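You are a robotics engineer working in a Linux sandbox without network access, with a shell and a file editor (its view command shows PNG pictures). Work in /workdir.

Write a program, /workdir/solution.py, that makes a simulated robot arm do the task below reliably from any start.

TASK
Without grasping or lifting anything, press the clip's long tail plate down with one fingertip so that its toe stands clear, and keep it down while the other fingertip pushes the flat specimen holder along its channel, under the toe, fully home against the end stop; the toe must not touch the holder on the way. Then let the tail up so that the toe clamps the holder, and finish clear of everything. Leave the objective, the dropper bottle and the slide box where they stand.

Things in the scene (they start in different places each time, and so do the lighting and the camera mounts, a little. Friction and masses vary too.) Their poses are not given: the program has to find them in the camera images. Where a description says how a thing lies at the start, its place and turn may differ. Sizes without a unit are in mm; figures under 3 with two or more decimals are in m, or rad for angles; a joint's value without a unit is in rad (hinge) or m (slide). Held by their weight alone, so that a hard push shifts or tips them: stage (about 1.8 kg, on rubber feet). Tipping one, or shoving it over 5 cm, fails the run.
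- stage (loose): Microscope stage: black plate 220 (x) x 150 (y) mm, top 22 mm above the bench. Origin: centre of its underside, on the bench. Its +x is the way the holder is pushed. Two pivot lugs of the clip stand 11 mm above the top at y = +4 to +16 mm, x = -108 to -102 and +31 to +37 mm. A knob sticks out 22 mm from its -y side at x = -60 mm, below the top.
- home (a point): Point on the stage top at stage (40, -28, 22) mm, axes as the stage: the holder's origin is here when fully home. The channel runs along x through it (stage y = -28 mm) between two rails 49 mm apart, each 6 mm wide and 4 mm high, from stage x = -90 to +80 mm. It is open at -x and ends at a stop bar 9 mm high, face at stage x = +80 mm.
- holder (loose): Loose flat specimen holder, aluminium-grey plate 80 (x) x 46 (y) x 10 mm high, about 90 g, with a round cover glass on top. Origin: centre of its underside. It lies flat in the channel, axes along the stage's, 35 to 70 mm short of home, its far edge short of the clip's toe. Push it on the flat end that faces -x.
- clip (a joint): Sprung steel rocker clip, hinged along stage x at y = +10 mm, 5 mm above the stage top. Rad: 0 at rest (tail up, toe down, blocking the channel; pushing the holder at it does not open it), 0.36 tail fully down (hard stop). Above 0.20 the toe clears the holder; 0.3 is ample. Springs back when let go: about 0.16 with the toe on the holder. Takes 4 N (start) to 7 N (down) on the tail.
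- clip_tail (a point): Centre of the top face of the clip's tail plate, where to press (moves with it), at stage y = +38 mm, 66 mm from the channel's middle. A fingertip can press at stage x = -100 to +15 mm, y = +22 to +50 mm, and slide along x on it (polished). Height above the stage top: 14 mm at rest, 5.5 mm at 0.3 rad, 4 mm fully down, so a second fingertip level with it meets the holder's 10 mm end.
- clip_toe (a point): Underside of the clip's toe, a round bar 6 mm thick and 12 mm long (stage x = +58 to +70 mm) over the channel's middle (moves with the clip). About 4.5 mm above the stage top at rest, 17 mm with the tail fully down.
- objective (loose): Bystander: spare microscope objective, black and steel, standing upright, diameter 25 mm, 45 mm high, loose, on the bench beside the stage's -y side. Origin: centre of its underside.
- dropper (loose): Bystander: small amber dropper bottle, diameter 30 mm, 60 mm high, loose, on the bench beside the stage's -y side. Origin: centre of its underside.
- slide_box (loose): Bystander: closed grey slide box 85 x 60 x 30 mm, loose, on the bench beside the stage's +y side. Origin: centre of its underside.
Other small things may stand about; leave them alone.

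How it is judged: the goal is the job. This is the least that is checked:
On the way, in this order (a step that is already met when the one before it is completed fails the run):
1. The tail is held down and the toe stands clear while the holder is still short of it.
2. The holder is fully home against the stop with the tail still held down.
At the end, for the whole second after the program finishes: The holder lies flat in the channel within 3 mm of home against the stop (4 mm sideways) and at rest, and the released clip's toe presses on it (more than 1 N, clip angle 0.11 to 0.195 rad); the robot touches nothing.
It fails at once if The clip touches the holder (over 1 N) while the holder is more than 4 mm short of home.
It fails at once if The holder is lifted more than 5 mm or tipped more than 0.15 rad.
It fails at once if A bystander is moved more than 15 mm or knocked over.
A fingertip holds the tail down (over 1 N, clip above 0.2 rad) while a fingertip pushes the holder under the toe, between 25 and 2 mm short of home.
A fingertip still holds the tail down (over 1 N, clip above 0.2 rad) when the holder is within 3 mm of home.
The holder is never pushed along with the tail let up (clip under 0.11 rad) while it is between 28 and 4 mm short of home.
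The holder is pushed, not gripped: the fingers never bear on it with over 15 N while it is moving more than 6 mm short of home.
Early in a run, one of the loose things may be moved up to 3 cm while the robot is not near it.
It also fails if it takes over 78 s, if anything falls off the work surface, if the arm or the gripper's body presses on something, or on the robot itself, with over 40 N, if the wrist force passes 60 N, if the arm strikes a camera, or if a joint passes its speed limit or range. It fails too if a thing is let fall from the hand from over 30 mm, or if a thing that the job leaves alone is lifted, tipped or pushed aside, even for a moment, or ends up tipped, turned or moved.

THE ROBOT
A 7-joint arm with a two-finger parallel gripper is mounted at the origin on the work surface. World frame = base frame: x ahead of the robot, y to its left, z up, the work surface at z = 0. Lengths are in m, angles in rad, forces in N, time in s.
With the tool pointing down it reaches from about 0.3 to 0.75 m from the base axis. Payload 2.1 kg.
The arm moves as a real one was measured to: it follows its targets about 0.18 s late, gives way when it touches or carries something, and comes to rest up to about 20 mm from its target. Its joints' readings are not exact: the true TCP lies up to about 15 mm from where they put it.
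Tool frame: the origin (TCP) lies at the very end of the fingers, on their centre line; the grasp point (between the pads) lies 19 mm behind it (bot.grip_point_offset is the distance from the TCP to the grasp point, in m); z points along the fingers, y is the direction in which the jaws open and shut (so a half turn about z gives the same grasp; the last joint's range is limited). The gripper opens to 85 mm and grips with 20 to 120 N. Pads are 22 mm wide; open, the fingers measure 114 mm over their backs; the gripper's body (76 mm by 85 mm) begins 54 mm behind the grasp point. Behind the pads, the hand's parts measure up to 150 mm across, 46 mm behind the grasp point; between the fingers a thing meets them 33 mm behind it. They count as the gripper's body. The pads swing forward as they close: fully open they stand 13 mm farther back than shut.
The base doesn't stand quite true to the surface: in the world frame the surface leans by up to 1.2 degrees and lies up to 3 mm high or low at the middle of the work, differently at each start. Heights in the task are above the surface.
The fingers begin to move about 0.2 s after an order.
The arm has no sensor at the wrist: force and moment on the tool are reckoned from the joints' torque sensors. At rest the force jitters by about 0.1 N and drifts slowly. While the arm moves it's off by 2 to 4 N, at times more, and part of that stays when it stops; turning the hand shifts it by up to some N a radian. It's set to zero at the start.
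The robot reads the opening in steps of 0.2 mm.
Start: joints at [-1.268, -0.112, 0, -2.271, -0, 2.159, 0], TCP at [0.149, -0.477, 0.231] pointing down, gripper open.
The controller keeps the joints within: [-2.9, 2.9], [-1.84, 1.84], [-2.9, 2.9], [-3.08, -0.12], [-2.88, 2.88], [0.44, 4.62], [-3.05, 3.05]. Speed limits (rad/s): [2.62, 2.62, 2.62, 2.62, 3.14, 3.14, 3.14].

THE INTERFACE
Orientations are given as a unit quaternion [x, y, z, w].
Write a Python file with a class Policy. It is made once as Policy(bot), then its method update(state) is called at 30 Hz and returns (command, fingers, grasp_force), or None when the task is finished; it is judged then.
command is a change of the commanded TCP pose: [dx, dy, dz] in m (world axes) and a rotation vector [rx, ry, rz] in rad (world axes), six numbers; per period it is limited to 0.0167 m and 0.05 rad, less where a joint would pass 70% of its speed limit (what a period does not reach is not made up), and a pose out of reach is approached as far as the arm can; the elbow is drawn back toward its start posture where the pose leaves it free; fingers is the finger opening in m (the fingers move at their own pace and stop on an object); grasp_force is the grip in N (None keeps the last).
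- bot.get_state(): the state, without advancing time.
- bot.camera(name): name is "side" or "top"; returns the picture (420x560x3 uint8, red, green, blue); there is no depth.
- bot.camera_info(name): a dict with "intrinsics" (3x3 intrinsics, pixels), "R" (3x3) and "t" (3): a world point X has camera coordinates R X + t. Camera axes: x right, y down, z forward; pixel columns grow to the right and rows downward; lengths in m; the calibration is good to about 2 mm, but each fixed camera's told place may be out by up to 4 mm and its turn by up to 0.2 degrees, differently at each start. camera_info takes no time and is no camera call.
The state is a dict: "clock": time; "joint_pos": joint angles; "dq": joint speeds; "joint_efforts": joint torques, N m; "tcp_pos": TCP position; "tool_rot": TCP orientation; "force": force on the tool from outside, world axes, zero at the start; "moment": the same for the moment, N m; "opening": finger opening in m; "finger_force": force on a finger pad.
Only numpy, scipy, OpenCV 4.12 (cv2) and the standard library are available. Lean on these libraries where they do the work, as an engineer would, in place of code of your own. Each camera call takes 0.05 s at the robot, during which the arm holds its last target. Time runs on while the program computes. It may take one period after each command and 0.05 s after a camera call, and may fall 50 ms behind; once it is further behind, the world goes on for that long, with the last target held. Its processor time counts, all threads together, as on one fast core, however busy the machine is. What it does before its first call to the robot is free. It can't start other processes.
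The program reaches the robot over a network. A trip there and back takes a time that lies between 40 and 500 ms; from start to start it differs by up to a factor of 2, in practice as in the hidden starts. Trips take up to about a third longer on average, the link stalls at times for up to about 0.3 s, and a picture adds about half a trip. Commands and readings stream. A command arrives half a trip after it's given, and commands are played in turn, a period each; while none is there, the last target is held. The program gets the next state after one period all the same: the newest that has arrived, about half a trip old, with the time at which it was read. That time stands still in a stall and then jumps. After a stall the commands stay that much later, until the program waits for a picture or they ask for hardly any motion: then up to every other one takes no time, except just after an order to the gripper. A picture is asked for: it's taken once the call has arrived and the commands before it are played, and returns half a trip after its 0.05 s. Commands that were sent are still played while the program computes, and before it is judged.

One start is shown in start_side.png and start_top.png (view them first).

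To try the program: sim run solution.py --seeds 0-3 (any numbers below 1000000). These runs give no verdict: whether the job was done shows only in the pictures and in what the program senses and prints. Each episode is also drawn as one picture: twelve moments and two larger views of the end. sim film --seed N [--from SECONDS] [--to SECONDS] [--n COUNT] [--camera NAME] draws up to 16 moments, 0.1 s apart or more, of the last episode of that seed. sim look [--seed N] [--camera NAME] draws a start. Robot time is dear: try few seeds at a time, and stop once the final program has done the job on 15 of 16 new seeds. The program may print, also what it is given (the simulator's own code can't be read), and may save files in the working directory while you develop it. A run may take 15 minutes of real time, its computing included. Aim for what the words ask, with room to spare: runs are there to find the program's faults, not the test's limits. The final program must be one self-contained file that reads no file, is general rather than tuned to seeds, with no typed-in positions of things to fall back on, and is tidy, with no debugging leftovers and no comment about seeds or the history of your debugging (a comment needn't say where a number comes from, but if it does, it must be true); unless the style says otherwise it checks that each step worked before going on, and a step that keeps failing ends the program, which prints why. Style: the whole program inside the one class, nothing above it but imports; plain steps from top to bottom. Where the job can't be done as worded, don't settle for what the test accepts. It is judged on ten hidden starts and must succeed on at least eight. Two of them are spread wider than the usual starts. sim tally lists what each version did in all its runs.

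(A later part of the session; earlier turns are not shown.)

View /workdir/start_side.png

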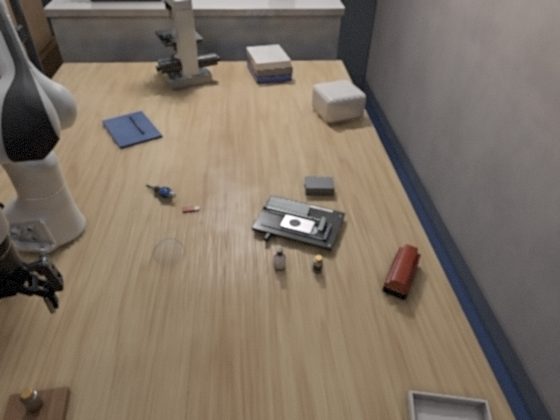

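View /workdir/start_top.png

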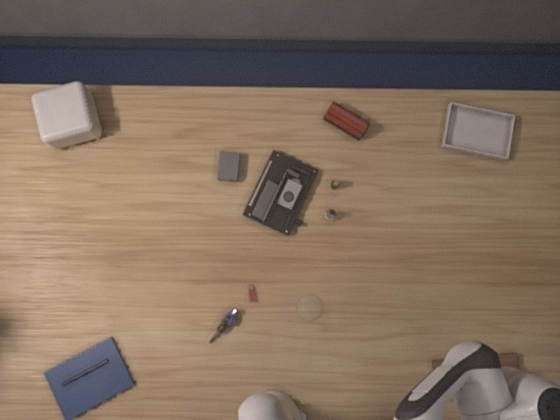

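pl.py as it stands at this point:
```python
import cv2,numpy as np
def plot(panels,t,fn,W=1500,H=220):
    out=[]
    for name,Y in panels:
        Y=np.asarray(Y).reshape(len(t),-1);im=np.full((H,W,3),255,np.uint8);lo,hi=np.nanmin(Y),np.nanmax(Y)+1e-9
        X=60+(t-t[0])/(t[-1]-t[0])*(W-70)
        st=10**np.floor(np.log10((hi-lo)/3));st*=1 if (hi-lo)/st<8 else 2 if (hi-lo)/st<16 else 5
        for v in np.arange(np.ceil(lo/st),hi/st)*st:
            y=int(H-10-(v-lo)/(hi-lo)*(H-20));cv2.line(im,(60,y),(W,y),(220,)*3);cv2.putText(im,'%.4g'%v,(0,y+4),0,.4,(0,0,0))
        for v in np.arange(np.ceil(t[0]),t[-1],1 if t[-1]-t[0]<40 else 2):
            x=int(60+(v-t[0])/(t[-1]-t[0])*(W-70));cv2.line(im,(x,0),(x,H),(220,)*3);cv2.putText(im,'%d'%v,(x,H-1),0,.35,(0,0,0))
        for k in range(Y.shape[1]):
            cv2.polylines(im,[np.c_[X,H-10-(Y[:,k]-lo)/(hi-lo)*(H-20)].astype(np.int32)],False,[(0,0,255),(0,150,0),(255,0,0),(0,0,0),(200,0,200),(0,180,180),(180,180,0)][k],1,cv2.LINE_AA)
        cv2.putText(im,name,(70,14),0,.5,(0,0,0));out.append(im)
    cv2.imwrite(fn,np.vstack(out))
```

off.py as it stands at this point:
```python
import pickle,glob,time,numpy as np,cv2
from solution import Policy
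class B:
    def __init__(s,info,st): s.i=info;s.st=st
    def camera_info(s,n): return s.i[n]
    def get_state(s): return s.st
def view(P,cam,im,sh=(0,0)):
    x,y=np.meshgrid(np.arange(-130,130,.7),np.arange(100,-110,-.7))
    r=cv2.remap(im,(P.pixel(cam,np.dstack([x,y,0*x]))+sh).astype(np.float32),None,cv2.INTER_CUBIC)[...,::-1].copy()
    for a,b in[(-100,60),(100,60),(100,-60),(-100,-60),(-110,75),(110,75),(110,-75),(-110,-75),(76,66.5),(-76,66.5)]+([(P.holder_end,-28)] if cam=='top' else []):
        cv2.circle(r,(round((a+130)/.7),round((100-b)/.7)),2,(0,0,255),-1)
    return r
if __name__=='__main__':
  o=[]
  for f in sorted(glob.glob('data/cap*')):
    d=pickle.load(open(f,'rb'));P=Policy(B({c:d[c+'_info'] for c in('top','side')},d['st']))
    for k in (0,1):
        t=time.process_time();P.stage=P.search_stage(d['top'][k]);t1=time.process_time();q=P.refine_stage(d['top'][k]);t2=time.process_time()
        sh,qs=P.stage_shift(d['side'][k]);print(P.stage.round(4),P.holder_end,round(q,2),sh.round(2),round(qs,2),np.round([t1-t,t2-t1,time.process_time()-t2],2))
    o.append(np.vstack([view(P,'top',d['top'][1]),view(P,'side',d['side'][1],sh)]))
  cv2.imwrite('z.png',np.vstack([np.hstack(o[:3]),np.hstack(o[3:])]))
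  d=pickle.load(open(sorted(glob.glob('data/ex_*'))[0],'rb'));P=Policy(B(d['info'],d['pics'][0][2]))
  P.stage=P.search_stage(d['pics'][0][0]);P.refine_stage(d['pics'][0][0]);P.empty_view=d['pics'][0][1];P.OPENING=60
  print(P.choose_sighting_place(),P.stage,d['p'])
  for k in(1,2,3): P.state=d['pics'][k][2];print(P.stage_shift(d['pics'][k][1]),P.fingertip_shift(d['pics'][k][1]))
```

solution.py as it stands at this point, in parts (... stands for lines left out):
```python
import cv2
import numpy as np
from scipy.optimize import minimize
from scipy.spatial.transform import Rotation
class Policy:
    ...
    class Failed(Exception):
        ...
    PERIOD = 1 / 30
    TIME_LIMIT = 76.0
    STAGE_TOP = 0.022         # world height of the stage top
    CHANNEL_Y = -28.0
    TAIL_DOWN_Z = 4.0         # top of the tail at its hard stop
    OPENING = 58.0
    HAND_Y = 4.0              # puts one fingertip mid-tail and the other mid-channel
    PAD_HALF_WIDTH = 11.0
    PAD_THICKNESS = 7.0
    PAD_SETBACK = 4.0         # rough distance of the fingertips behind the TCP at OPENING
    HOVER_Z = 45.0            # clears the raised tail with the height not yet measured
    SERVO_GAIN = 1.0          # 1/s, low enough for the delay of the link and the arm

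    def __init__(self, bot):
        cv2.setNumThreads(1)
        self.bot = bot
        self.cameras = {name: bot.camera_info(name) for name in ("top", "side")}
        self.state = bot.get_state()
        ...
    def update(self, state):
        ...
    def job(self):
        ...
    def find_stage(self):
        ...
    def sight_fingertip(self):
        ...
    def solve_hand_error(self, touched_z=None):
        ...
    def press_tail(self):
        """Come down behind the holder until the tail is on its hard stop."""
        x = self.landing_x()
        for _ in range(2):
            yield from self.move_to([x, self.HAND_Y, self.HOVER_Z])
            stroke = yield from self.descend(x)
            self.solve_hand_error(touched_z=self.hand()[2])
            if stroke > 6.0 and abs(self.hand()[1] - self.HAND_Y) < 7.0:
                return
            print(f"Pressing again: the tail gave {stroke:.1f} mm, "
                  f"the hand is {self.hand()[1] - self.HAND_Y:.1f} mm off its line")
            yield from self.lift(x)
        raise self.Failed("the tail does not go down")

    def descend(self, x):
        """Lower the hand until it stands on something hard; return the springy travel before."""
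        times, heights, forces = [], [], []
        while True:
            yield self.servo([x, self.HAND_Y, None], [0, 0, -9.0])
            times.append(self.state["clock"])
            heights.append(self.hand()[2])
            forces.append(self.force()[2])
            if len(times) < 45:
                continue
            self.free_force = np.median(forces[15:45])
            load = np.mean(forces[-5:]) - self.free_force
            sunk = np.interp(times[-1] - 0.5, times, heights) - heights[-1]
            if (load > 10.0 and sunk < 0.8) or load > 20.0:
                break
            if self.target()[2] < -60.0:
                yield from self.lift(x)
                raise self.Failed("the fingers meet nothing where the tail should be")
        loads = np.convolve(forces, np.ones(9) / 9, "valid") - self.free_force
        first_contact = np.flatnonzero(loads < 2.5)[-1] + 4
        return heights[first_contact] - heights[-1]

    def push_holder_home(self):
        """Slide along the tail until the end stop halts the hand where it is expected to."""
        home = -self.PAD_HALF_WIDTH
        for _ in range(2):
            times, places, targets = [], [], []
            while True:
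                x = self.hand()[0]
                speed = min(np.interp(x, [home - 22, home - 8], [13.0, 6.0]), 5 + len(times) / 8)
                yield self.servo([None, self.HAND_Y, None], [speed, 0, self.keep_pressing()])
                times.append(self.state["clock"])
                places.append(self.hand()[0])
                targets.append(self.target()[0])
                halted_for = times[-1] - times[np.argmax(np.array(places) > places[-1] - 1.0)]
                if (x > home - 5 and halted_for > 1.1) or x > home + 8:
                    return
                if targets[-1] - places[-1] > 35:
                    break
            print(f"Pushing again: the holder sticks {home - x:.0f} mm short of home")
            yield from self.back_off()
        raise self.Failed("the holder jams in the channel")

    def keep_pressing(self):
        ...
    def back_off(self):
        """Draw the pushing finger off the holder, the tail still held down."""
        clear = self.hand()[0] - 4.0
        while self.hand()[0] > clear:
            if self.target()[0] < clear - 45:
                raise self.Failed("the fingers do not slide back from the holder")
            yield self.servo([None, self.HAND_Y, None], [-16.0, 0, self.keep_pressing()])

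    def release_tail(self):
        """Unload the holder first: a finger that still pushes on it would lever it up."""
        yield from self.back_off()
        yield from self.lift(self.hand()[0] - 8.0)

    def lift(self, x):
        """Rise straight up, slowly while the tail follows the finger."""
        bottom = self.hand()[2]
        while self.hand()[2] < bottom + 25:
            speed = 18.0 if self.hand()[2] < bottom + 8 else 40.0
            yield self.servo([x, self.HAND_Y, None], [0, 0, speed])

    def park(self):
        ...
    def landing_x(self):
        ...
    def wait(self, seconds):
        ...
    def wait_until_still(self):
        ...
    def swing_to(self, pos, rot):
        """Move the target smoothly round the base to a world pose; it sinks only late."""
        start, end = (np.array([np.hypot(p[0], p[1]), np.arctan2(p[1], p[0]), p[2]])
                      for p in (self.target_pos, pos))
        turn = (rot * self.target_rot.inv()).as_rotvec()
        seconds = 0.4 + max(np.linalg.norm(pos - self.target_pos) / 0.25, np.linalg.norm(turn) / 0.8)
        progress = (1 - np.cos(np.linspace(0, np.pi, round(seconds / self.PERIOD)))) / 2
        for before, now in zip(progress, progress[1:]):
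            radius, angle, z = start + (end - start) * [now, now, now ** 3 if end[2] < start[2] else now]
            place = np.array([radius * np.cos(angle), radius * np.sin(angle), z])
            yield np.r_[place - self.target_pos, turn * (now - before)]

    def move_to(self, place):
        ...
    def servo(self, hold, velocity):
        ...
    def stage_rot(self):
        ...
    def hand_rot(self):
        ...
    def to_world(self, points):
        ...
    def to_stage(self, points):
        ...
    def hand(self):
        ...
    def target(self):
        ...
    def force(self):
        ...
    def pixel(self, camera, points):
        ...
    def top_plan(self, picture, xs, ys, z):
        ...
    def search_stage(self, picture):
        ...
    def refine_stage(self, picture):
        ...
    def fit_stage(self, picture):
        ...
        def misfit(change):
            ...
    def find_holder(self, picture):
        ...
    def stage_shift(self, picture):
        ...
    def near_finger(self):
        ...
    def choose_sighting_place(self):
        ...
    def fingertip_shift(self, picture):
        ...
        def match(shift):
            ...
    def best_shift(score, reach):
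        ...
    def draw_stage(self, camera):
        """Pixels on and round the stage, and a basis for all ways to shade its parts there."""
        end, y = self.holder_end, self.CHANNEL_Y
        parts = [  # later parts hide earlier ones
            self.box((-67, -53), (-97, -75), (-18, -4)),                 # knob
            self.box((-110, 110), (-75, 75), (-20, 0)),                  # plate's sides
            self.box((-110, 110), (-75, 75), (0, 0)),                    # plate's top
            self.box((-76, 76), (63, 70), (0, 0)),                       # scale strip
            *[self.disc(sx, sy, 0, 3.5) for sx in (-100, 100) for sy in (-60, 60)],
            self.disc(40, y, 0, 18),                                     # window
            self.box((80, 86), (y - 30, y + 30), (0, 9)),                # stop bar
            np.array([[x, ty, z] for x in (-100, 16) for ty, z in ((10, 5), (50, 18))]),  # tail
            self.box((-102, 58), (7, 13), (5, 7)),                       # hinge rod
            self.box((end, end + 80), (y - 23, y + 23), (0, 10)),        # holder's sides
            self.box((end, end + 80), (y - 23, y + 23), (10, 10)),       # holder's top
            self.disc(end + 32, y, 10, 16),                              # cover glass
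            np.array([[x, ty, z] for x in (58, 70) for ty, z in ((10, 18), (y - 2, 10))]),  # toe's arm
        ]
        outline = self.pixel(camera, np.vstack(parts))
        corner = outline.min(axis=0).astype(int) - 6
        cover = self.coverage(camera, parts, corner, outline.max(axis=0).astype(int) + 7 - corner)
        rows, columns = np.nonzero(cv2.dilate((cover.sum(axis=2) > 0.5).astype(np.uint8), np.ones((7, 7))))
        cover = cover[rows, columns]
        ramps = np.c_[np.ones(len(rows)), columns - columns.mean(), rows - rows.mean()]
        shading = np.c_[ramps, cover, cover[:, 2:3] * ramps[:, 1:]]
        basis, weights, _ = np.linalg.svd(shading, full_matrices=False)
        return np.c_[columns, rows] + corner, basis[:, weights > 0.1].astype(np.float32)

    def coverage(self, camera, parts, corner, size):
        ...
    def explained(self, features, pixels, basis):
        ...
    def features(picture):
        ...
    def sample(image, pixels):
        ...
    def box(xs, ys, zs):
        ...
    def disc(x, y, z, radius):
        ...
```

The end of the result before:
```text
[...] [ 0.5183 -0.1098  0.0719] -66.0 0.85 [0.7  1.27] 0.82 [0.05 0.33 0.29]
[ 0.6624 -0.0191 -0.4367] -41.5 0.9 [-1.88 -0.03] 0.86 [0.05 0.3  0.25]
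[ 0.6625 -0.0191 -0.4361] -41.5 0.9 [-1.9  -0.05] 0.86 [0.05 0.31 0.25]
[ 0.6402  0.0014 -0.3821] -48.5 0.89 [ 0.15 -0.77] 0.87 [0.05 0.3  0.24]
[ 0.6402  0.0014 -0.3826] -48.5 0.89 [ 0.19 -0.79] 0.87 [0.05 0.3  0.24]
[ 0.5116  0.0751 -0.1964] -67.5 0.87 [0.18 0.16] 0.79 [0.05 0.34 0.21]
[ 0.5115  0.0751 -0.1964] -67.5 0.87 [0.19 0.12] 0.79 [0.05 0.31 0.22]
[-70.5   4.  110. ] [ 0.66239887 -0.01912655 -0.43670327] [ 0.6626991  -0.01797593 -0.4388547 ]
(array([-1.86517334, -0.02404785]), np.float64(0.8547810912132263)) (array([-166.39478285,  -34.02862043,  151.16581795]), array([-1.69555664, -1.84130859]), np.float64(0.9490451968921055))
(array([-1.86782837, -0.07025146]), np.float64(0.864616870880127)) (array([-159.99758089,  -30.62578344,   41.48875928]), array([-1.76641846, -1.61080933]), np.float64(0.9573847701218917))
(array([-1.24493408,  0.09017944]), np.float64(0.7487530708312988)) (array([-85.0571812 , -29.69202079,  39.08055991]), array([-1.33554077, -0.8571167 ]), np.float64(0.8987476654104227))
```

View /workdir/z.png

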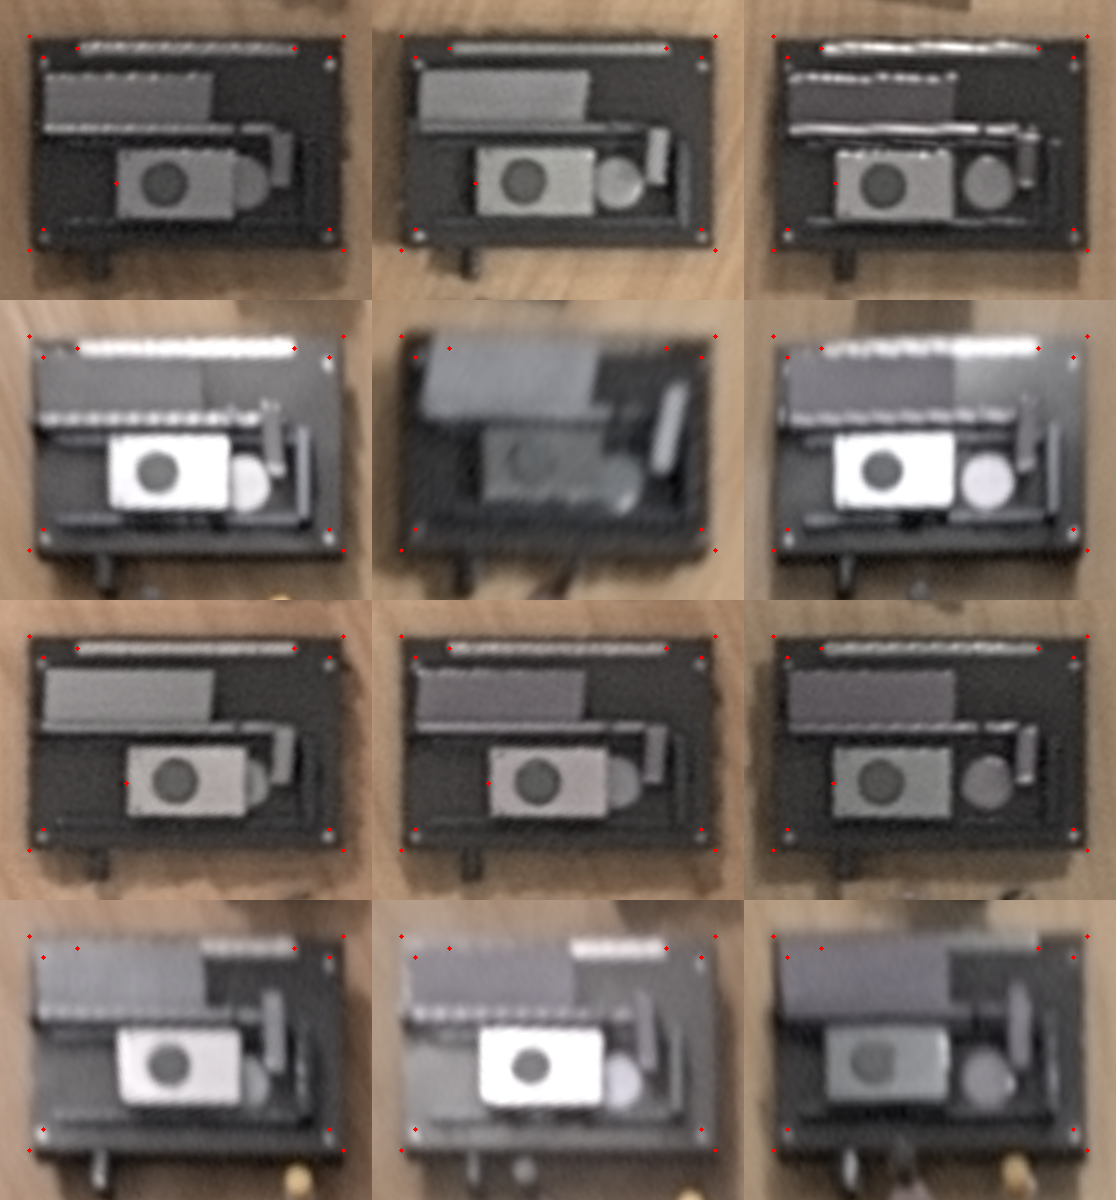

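```bash
cd /workdir; sed -i 's/for sy in (-60, 60)/for sy in (-65, 55)/; s/PAD_SETBACK = 4.0 /PAD_SETBACK = 5.0 /' solution.py; sed -i 's/(-100,60),(100,60),(100,-60),(-100,-60)/(-100,55),(100,55),(100,-65),(-100,-65)/' off.py
cat > wrap.txt <<'E'

import pickle, time
Base = Policy
class Rec:
    def __init__(s,b): s.b=b; s.pics=[]
    def camera(s,n):
        p=s.b.camera(n); s.pics.append((n,p,s.b.get_state())); return p
    def __getattr__(s,k): return getattr(s.b,k)
class Policy(Base):
    def __init__(s,bot):
        s.log=[]; s.ev=[]; super().__init__(Rec(bot))
    def say(s,*a): print('%.1f'%s.state['clock'],*a)
    def update(s,st):
        r=super().update(st)
        g=s.steps;n=[]
        while g is not None and hasattr(g,'gi_code'): n.append(g.gi_code.co_name); g=g.gi_yieldfrom
        s.log.append(dict(st,tag=n[1:],hand=s.hand(),tgt=s.target(),F=s.force(),rot=s.stage_rot().inv().apply((Rotation.from_quat(st['tool_rot'])*s.hand_rot().inv()).as_rotvec())))
        if r is None:
            n='data/run_%d.pkl'%(time.time()*1000);print(n)
            pickle.dump(dict(log=s.log,pics=s.bot.pics,info=s.cameras),open(n,'wb'))
        return r
    def refine_stage(s,p):
        q=super().refine_stage(p); s.say('stage',s.stage.round(4),s.holder_end,round(q,2)); return q
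    def stage_shift(s,p):
        r=super().stage_shift(p); s.say('sshift',r[0].round(2),round(r[1],2)); return r
    def fingertip_shift(s,p):
        r=super().fingertip_shift(p); s.say('tip',r[0].round(),r[1].round(2),round(r[2],2)); return r
    def solve_hand_error(s,touched_z=None):
        super().solve_hand_error(touched_z); s.say('err',s.hand_error.round(1),'hand',s.hand().round(1))
    def descend(s,x):
        r=yield from super().descend(x); s.say('stroke',round(r,1)); return r
    def push_holder_home(s):
        yield from super().push_holder_home(); s.say('home',s.hand().round(1),'lead',(s.target()-s.hand()).round(1))
E
cat > dev.sh <<'E'
cat solution.py wrap.txt > dev.py; sim run dev.py --seeds $1
E
bash dev.sh 0-1
```

```bash
cd /workdir; time (for s in $(seq 100 139); do sim look --seed $s --camera top >/dev/null; done); ls pics | head -60 | tr '\n' ' '
```

```text
seed 0: ran (46.56 s, 0.31 s of it while the program computed)
  peaks (forces smoothed over 0.04 s; joint_speed as a share of its limit): {'wrist_N': 20.55, 'joint_speed': 0.19}
  printed:
    0.0 stage [ 0.6625 -0.019  -0.4366] -41.5 0.9
    5.9 sshift [-1.88 -0.03] 0.86
    5.9 sshift [-1.9  -0.03] 0.86
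    5.9 tip [-75. -32. 111.] [-1.74 -1.37] 0.95
    5.9 err [-0.3  1.9  2.7] hand [-75.5   2.  112.7]
    13.7 stroke 9.6
    13.7 err [-4.2 13.3 -6.3] hand [-74.6  17.6   4.2]
    Pressing again: the tail gave 9.6 mm, the hand is 13.6 mm off its line
    24.6 stroke 10.7
    24.6 err [-4.2 13.3 -6.3] hand [-70.8   5.8   4.2]
    32.8 home [-12.3   3.8   4.4] lead [ 20.5  -4.7 -22.7]
    44.1 stage [ 0.6626 -0.0192 -0.4352] -0.5 0.91
    Done: the holder is seen 0.5 mm from home
    data/run_1799217283044.pkl
seed 1: ran (49.33 s, 0.31 s of it while the program computed)
  peaks (forces smoothed over 0.04 s; joint_speed as a share of its limit): {'wrist_N': 20.63, 'joint_speed': 0.28}
  printed:
    0.0 stage [0.5989 0.2302 0.406 ] -58.0 0.87
    5.5 sshift [2.16 2.87] 0.87
    5.5 sshift [2.11 2.91] 0.87
    5.5 tip [-96. -27. 187.] [-1.07  0.01] 0.96
    5.5 err [-5.2  6.8  7.2] hand [-100.3   12.5  194.4]
    13.0 stroke 6.1
    13.0 err [ 2.  22.6 -3.2] hand [-80.7  21.6   4.3]
    Pressing again: the tail gave 6.1 mm, the hand is 17.6 mm off its line
    24.8 stroke 8.4
    24.8 err [ 1.9 22.6 -3.2] hand [-86.8   5.    4.3]
    35.1 home [-5.2  4.4  3.8] lead [ 20.1   1.2 -21.8]
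    47.0 stage [0.5986 0.2305 0.4082] 0.5 0.87
    Done: the holder is seen -0.5 mm from home
    data/run_1799217293052.pkl
seed 0 drawn, picture: /workdir/pics/film_9_0.png
seed 1 drawn, picture: /workdir/pics/film_9_1.png
2 run
```

```text
film_7_0.png film_9_0.png film_9_1.png look_1.png look_10.png look_11.png look_12.png look_13.png look_14.png look_15.png look_16.png look_17.png look_18.png look_19.png look_2.png look_20.png look_21.png look_22.png look_23.png look_24.png look_25.png look_26.png look_27.png look_28.png look_29.png look_3.png look_30.png look_31.png look_32.png look_33.png look_34.png look_35.png look_36.png look_37.png look_38.png look_39.png look_4.png look_40.png look_41.png look_42.png look_43.png look_5.png look_6.png look_7.png look_8.png look_9.png 

real	3m32.356s
user	0m2.236s
sys	0m0.826s
```

```bash
cd /workdir; cat > an2.py <<'E'
import pickle,glob,sys,numpy as np,cv2
from pl import plot
d=pickle.load(open(sys.argv[1],'rb'));L=d['log']
g=lambda k:np.array([l[k] for l in L]);t=g('clock');m=np.array([any(x in l['tag'] for x in('press_tail','push_holder_home','release_tail')) for l in L])
P=g('hand');C=g('tgt')
plot([('x',np.c_[P[m,0],C[m,0]]),('y',np.c_[P[m,1],C[m,1]]),('z',np.clip(np.c_[P[m,2],C[m,2]],-40,50)),('F',g('F')[m]),('rot',g('rot')[m])],t[m],sys.argv[2],H=260)
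E
python3 an2.py data/run_1799217283044.pkl z.png; python3 an2.py data/run_1799217293052.pkl z2.png; sim film --seed 0 --from 13.5 --to 33.5 --n 4;  sim film --seed 1 --from 13 --to 35 --n 4
```

View /workdir/z.png

View /workdir/z2.png

View /workdir/pics/film_9_1.png

```text
picture: /workdir/pics/part_0_0.png
picture: /workdir/pics/part_1_1.png
```

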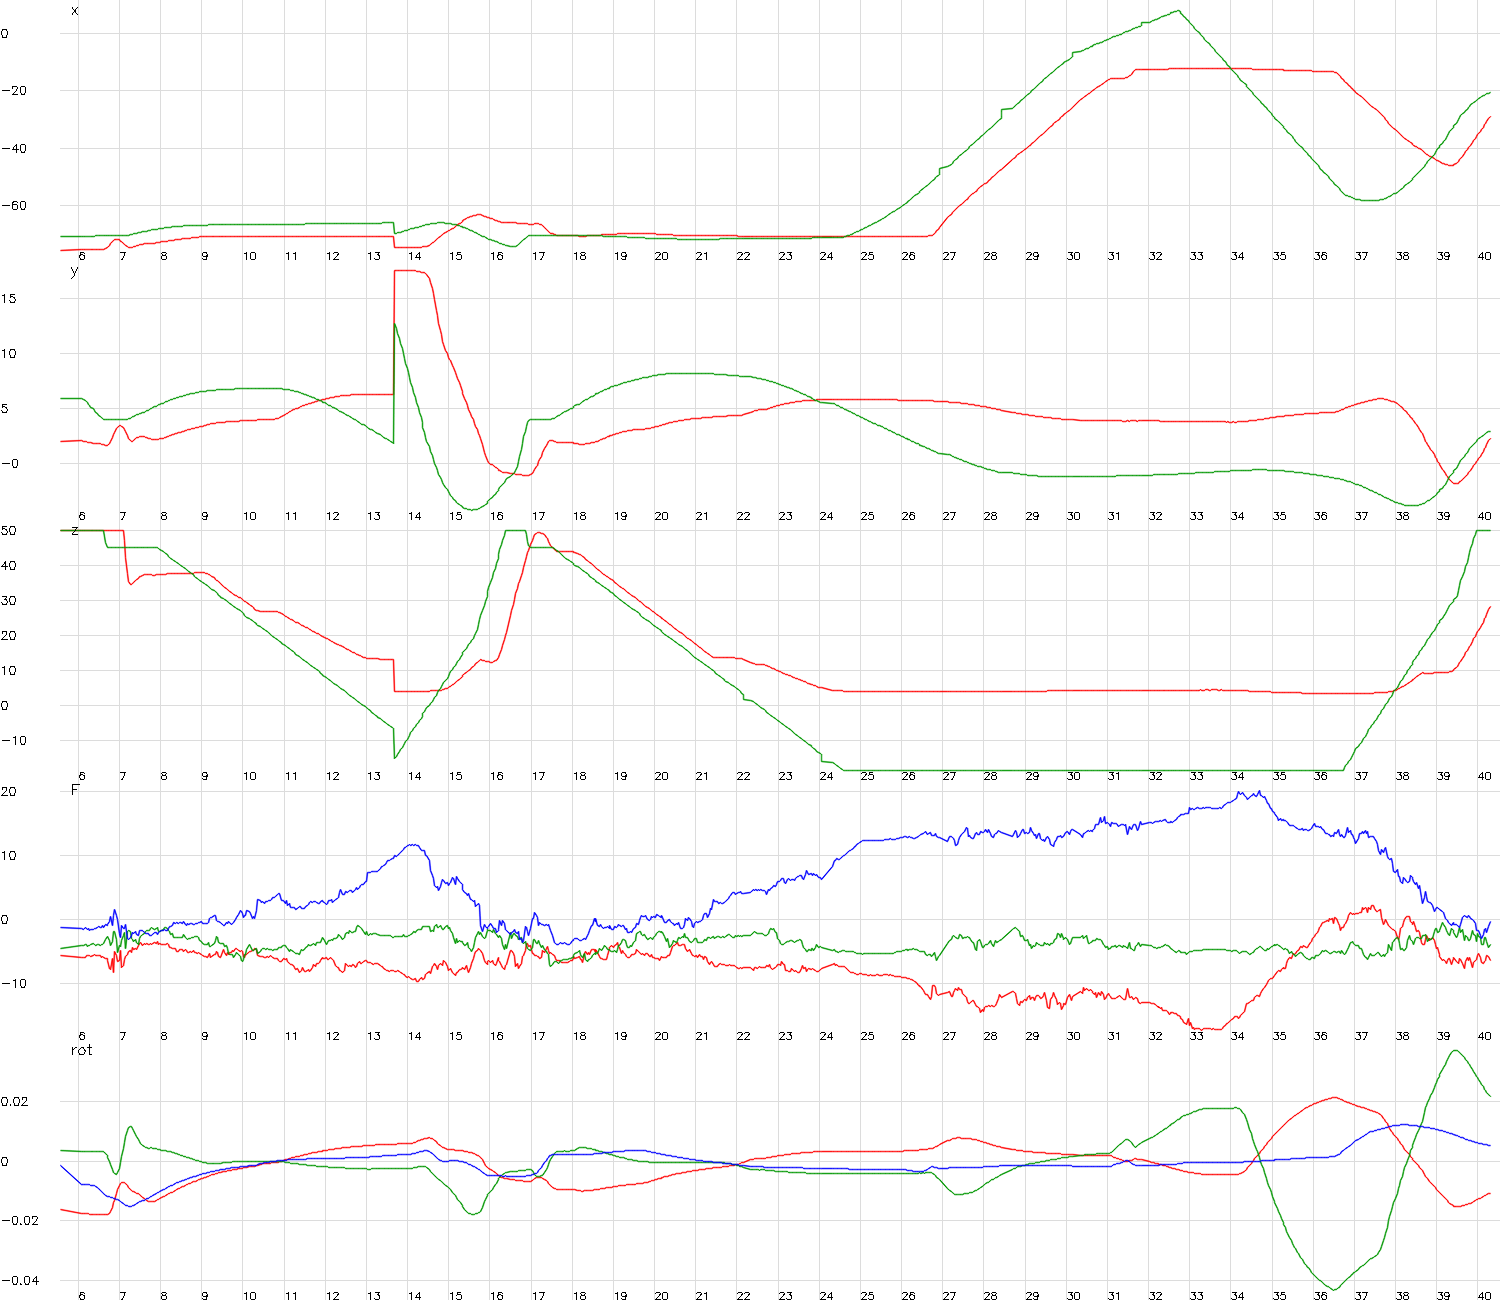

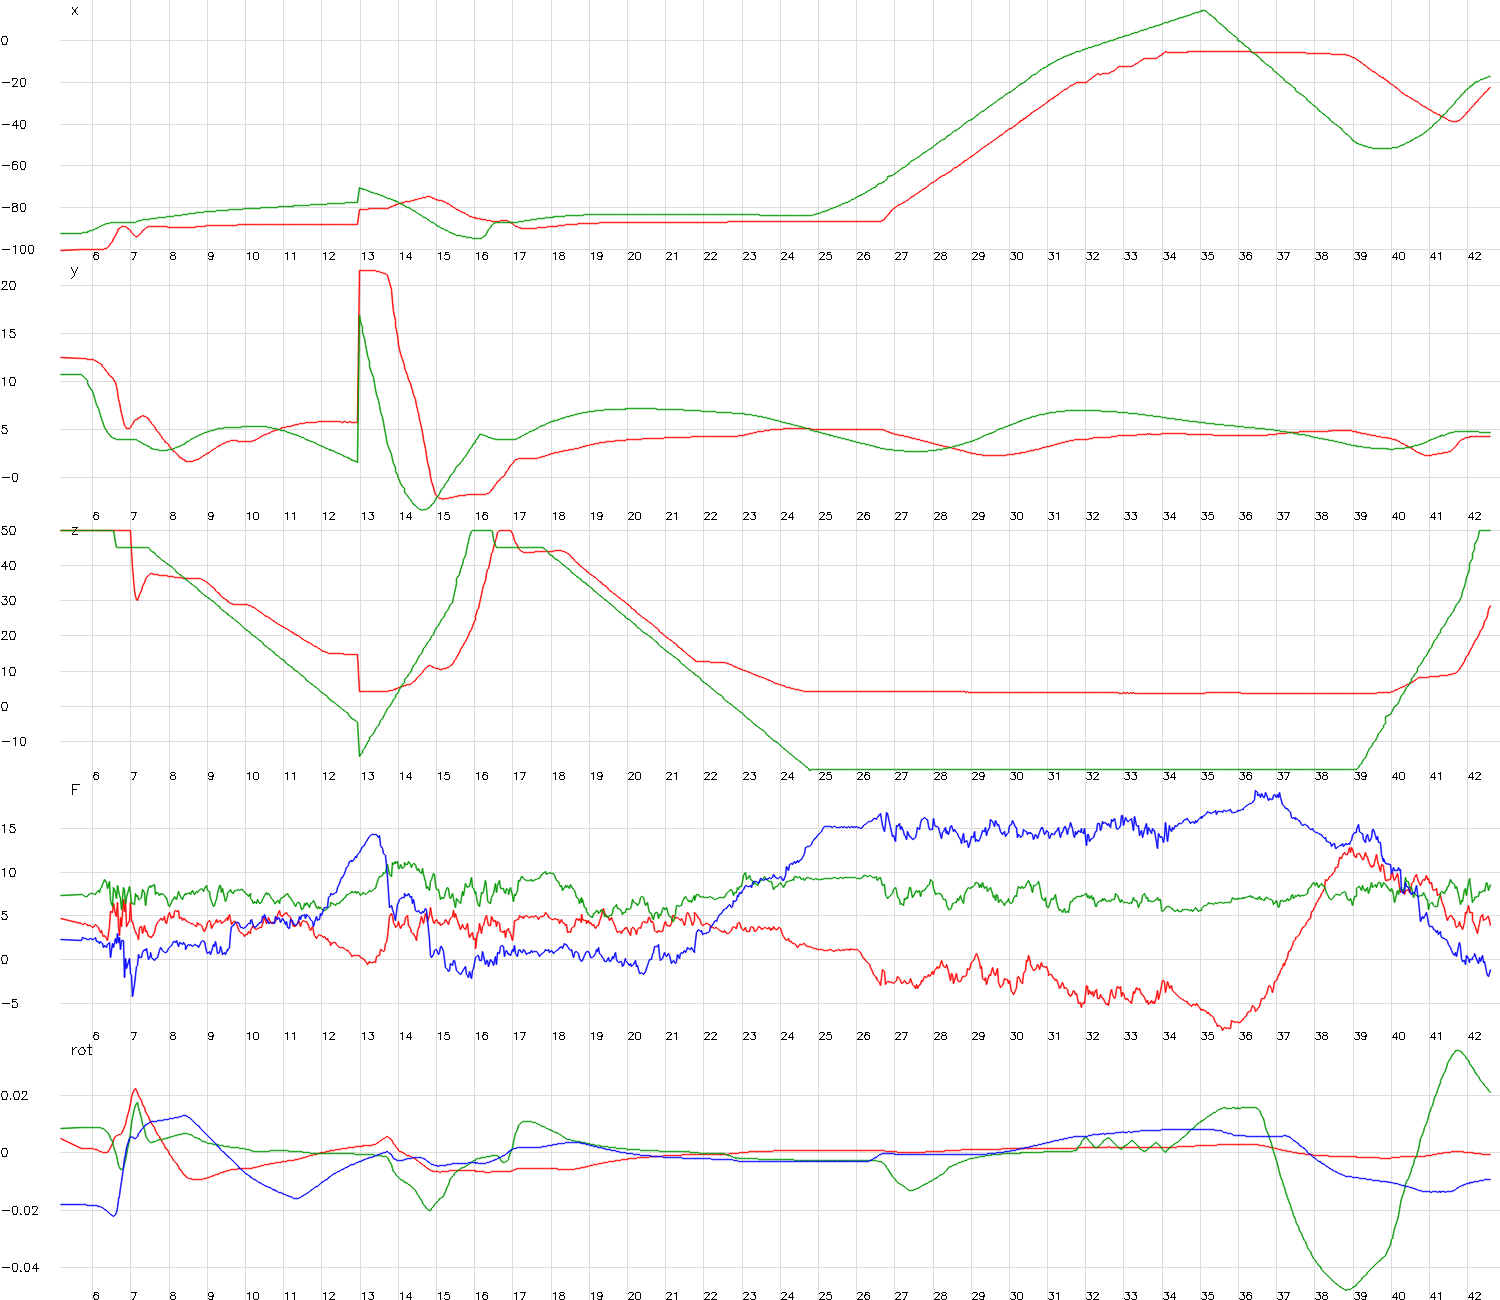

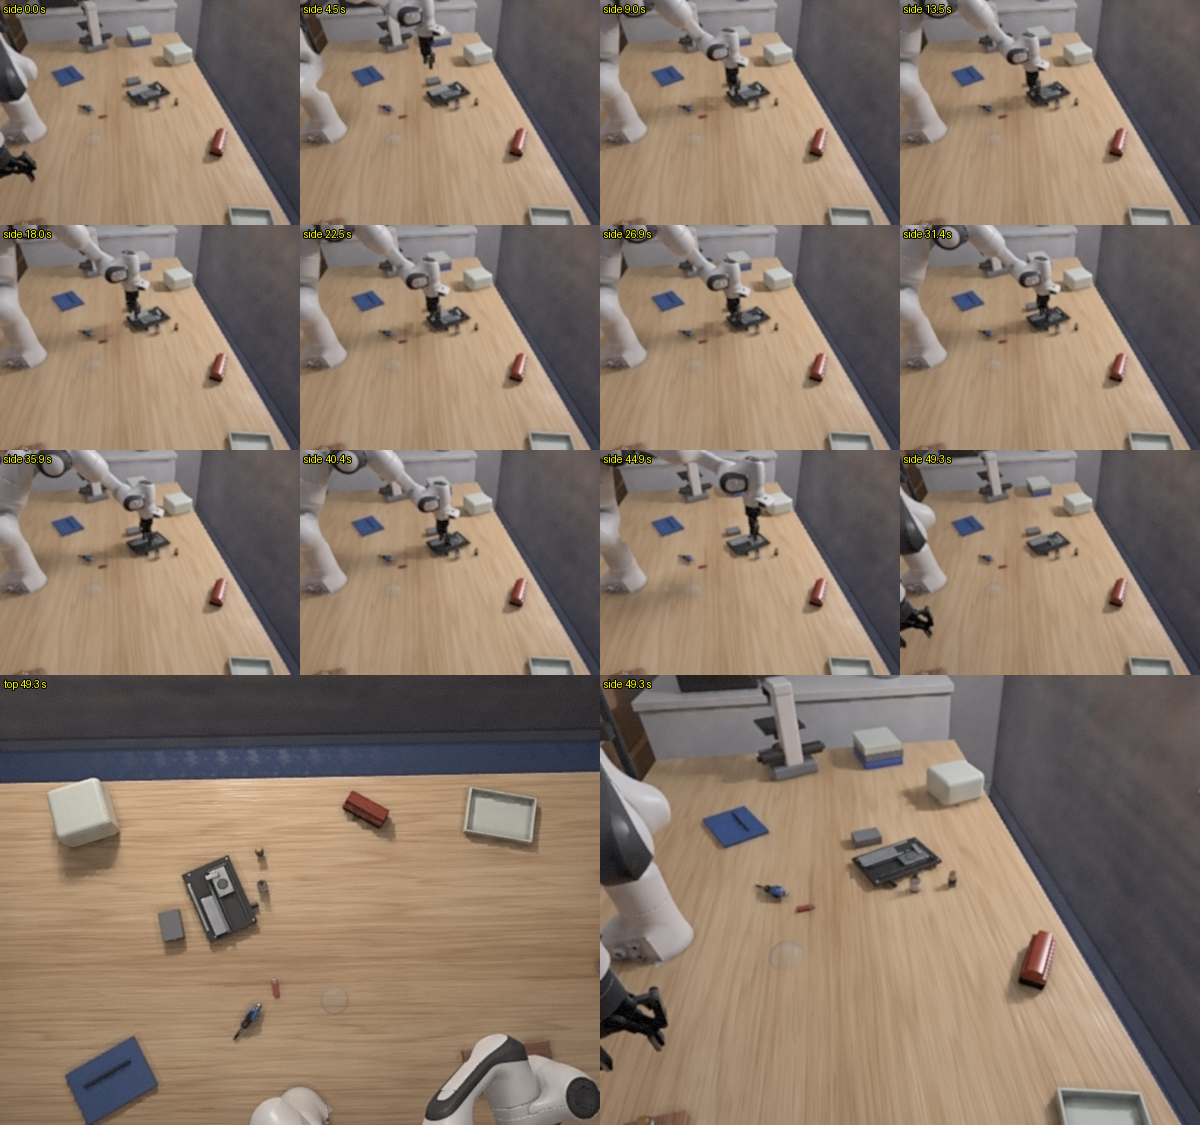

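```bash
cd /workdir; cat > lk.py <<'E'
from off import *
d=pickle.load(open(sorted(glob.glob('data/cap*'))[0],'rb'));o=[]
for k in range(4,44):
    P=Policy(B({c:d[c+'_info'] for c in('top','side')},d['st']));im=cv2.imread(f'pics/look_{k}.png')[...,::-1].copy()
    P.stage=P.search_stage(im);q=P.refine_stage(im);print(k,P.stage.round(3),P.holder_end,round(q,2));o.append(cv2.resize(view(P,'top',im),None,fx=.55,fy=.55))
cv2.imwrite('z.png',np.vstack([np.hstack(o[i:i+8]) for i in range(0,40,8)]))
E
OMP_NUM_THREADS=1 python3 lk.py
python3 - <<'E'
s=open('solution.py').read()
def rep(a,b):
    global s
    assert s.count(a)==1,a
    s=s.replace(a,b)
rep('''        for _ in range(2):
            yield from self.move_to([x, self.HAND_Y, self.HOVER_Z])
''','''        for height in (50.0, 35.0, 35.0):  # the first clears the tail with the height unmeasured
            yield from self.move_to([x, self.HAND_Y, height])
''')
rep('''    HOVER_Z = 45.0            # clears the raised tail with the height not yet measured
''','')
rep('''        loads = np.convolve(forces, np.ones(9) / 9, "valid") - self.free_force
        first_contact = np.flatnonzero(loads < 2.5)[-1] + 4
        return heights[first_contact] - heights[-1]
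''','''        return self.spring_travel(np.array(times), np.array(heights), np.array(forces))

    @staticmethod
    def spring_travel(times, heights, forces):
        """The sprung tail is met where the force steps up and the sinking hand pauses."""
        _, fresh = np.unique(times, return_index=True)
        above, forces = heights[fresh] - heights[-1], forces[fresh]
        found = [(0.0, 0.0)]
        for level in np.arange(3.0, min(17.0, above[0] - 3.0), 0.25):
            before = forces[(above > level + 0.5) & (above < level + 8.0)]
            after = forces[(above < level + 0.5) & (above > max(level - 5.0, 1.0))]
            if len(before) and len(after) and after.mean() - before.mean() > 1.0:
                found.append((np.sum(abs(above - level) < 0.6) * (after.mean() - before.mean()), level))
        return max(found)[1]
''')
rep('[home - 22, home - 8], [13.0, 6.0]), 5 + len(times) / 8)','[home - 25, home - 12], [14.0, 7.0]), 8 + len(times) / 8)')
rep('(x > home - 5 and halted_for > 1.1) or x > home + 8','(x > home - 8 and halted_for > 1.1) or x > home + 12')
rep('''clear = self.hand()[0] - 4.0''','''clear = self.hand()[0] - 3.0''')
rep('clear - 45','clear - 65')
rep('[-16.0, 0,','[-24.0, 0,')
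rep('yield from self.lift(self.hand()[0] - 8.0)','yield from self.lift(None)')
rep('''"""Rise straight up, slowly while the tail follows the finger."""
        bottom = self.hand()[2]''','''"""Rise, keeping to x if one is given, slowly while the tail follows the finger."""
        _, y, bottom = self.hand()''')
rep('yield self.servo([x, self.HAND_Y, None], [0, 0, speed])','yield self.servo([x, y, None], [0, 0, speed])')
rep('bottom + 25','bottom + 20')
rep('speed = 18.0 if self.hand()[2] < bottom + 8 else 40.0','speed = 18.0 if self.hand()[2] < bottom + 5 else 30.0')
rep(' to a world pose; it sinks only late.',' to a world pose.')
rep('[now, now, now ** 3 if end[2] < start[2] else now]','now')
rep('seconds = 0.4 + max(np.linalg.norm(pos - self.target_pos) / 0.25,','seconds = 0.8 + max(np.linalg.norm(pos - self.target_pos) / 0.28,')
open('solution.py','w').write(s)
w=open('wrap.txt').read()
w=w.replace("super().solve_hand_error(touched_z); ","super().solve_hand_error(touched_z); s.ev.append(('err',s.tip_pixels,s.pixels_per_mm,s.hand_error,s.hand())); ").replace("solve_hand_error(s,touched_z=None)","solve_hand_error(s,*a,**k)").replace("solve_hand_error(touched_z)","solve_hand_error(*a,**k)")
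w=w.replace("s.say('stroke'","s.ev.append(('stroke',r)); s.say('stroke'").replace("s.say('home'","s.ev.append(('home',s.hand())); s.say('home'").replace("log=s.log,","log=s.log,ev=s.ev,")
open('wrap.txt','w').write(w)
E
bash dev.sh 2-6
```

View /workdir/z.png

```text
4 [ 0.618 -0.012 -0.369] -37.0 0.92
5 [ 0.566 -0.119  0.081] -61.5 0.86
6 [ 0.608 -0.079 -0.143] -45.5 0.89
7 [ 0.6   -0.147  0.35 ] -41.0 0.87
8 [ 0.651 -0.026 -0.323] -60.0 0.9
9 [0.562 0.154 0.006] -57.5 0.88
10 [ 0.54  -0.08   0.012] -35.5 0.88
11 [ 0.646 -0.06   0.23 ] -52.5 0.89
12 [ 0.534  0.113 -0.143] -64.0 0.88
13 [ 0.666  0.152 -0.152] -51.5 0.88
14 [0.635 0.055 0.021] -62.5 0.88
15 [ 0.509 -0.095  0.172] -43.0 0.86
16 [ 0.525  0.14  -0.427] -69.0 0.89
17 [ 0.472 -0.115  0.114] -54.0 0.88
18 [ 0.634 -0.192  0.18 ] -50.0 0.87
19 [ 0.536 -0.106  0.323] -71.5 0.88
20 [0.513 0.164 0.453] -53.0 0.89
21 [ 0.618 -0.212 -0.107] -52.0 0.9
22 [ 0.68  -0.009 -0.212] -51.5 0.89
23 [ 0.594  0.06  -0.296] -46.5 0.9
24 [ 0.627 -0.175  0.166] -50.0 0.88
25 [ 0.508 -0.101  0.102] -49.5 0.88
26 [ 0.618  0.003 -0.223] -41.0 0.89
27 [ 0.632 -0.088 -0.268] -63.5 0.88
28 [ 0.616 -0.008  0.244] -48.0 0.88
29 [ 0.548 -0.033 -0.246] -67.5 0.89
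30 [0.581 0.083 0.46 ] -65.5 0.89
31 [0.614 0.005 0.377] -59.0 0.9
32 [ 0.656  0.111 -0.059] -69.5 0.9
33 [ 0.589 -0.173  0.389] -43.0 0.84
34 [ 0.618 -0.017 -0.083] -43.0 0.87
35 [ 0.677  0.073 -0.306] -68.0 0.86
36 [0.49  0.127 0.386] -41.0 0.88
37 [ 0.582 -0.061  0.093] -48.0 0.87
38 [ 0.651 -0.071  0.279] -59.5 0.89
39 [ 0.542 -0.03   0.467] -62.5 0.9
40 [ 0.506 -0.053 -0.094] -42.0 0.9
41 [ 0.654 -0.052  0.147] -53.5 0.89
42 [0.511 0.08  0.426] -39.5 0.88
43 [ 0.555  0.122 -0.387] -38.5 0.9
seed 2: ran (34.33 s, 0.37 s of it while the program computed)
  peaks (forces smoothed over 0.04 s; joint_speed as a share of its limit): {'wrist_N': 22.47, 'joint_speed': 0.17}
  printed:
    0.0 stage [ 0.4945 -0.1425 -0.3664] -48.5 0.89
    5.1 sshift [-0.72  0.14] 0.85
    5.1 sshift [-0.78  0.2 ] 0.84
    5.1 tip [-76. -26. 187.] [ 1.17 -2.57] 0.94
    5.1 err [2.9 5.1 4.2] hand [-73.8  11.8 191.6]
    14.1 stroke 11.5
    14.1 err [ 0.5 10.  -0.2] hand [-79.2  10.6   4.1]
    22.6 home [-11.3   2.6   4.6] lead [ 23.4   2.3 -18.9]
    31.9 stage [ 0.4948 -0.1424 -0.3665] 0.0 0.88
    Done: the holder is seen -0.0 mm from home
    data/run_1799217711094.pkl
seed 3: ran (36.73 s, 0.44 s of it while the program computed)
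  peaks (forces smoothed over 0.04 s; joint_speed as a share of its limit): {'wrist_N': 24.05, 'joint_speed': 0.17}
  printed:
    0.0 stage [ 0.5185 -0.1099  0.0708] -66.0 0.85
    4.7 sshift [0.62 1.23] 0.82
    4.7 sshift [0.68 1.33] 0.8
    4.7 tip [-91. -27. 135.] [ 0.66 -0.88] 0.95
    4.7 err [0.4 3.  3.6] hand [-89.9   8.5 139.2]
    14.4 stroke 11.0
    14.4 err [0.4 3.1 3.6] hand [-92.5   5.2   4. ]
    24.5 home [-7.9  4.6  6.3] lead [ 27.9   3.5 -21.2]
    34.3 stage [ 0.5187 -0.1095  0.0729] 0.0 0.86
    Done: the holder is seen -0.0 mm from home
    data/run_1799217713890.pkl
seed 4: ran (49.62 s, 0.38 s of it while the program computed)
  peaks (forces smoothed over 0.04 s; joint_speed as a share of its limit): {'wrist_N': 23.32, 'joint_speed': 0.18}
  printed:
    0.0 stage [ 0.6402  0.0015 -0.3818] -48.5 0.89
    6.9 sshift [ 0.15 -0.8 ] 0.87
    6.9 sshift [ 0.16 -0.79] 0.86
    6.9 tip [-83. -33. 112.] [-2.52 -0.94] 0.96
    6.9 err [-6.5 -2.   0.4] hand [-89.3  -2.4 111.6]
    16.6 stroke 13.0
    16.6 err [-9.   5.2 -5.5] hand [-79.6  13.5   4.1]
    Pressing again: the tail gave 13.0 mm, the hand is 9.5 mm off its line
    27.2 stroke 10.5
    27.2 err [-9.   5.3 -5.6] hand [-77.4   5.6   4.1]
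    35.9 home [-10.9   4.4   4.1] lead [ 27.5  -8.1 -24.1]
    46.8 stage [ 0.6401  0.0018 -0.3793] 0.5 0.89
    Done: the holder is seen -0.5 mm from home
    data/run_1799217742567.pkl
seed 5: ran (48.3 s, 0.42 s of it while the program computed)
  peaks (forces smoothed over 0.04 s; joint_speed as a share of its limit): {'wrist_N': 23.23, 'joint_speed': 0.19}
  printed:
    0.0 stage [ 0.5118  0.075  -0.1949] -67.5 0.87
    6.0 sshift [0.14 0.09] 0.79
    6.0 sshift [0.13 0.17] 0.79
    6.0 tip [-93. -26. 112.] [-1.86 -1.39] 0.94
    6.0 err [-5.   1.4  3.9] hand [-98.1   8.1 115.8]
    15.1 stroke 11.8
    15.1 err [-7.6 11.7 -3.7] hand [-95.7  16.2   4.2]
    Pressing again: the tail gave 11.8 mm, the hand is 12.2 mm off its line
    26.0 stroke 8.0
    26.0 err [-7.5 11.3 -3.4] hand [-92.3   4.2   4.2]
    35.2 home [-12.4   3.7   4.8] lead [ 22.2  -3.6 -21.9]
    45.7 stage [ 0.5117  0.0753 -0.1923] 0.0 0.87
    Done: the holder is seen -0.0 mm from home
    data/run_1799217741614.pkl
seed 6: ran (45.94 s, 0.37 s of it while the program computed)
  peaks (forces smoothed over 0.04 s; joint_speed as a share of its limit): {'wrist_N': 23.54, 'joint_speed': 0.18}
  printed:
    0.0 stage [ 0.533  -0.0409 -0.1112] -36.0 0.9
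    6.1 sshift [ 0.71 -1.58] 0.84
    6.1 sshift [ 0.72 -1.53] 0.83
    6.1 tip [-94. -26. 136.] [-0.04 -2.05] 0.94
    6.1 err [-1.8  0.5  1.1] hand [-95.5   7.4 137.7]
    15.2 stroke 11.5
    15.2 err [-3.6 10.2 -6.5] hand [-65.8  15.    4.1]
    Pressing again: the tail gave 11.5 mm, the hand is 11.0 mm off its line
    26.1 stroke 7.8
    26.1 err [-3.5  9.9 -6.3] hand [-64.5   3.9   4.1]
    33.4 home [-10.9   4.    3.8] lead [ 20.9  -1.7 -23.2]
    43.5 stage [ 0.5328 -0.0406 -0.1076] -0.5 0.9
    Done: the holder is seen 0.5 mm from home
    data/run_1799217816738.pkl
seed 2 drawn, picture: /workdir/pics/film_14_2.png
seed 3 drawn, picture: /workdir/pics/film_14_3.png
seed 4 drawn, picture: /workdir/pics/film_14_4.png
seed 5 drawn, picture: /workdir/pics/film_14_5.png
seed 6 drawn, picture: /workdir/pics/film_14_6.png
5 run
```

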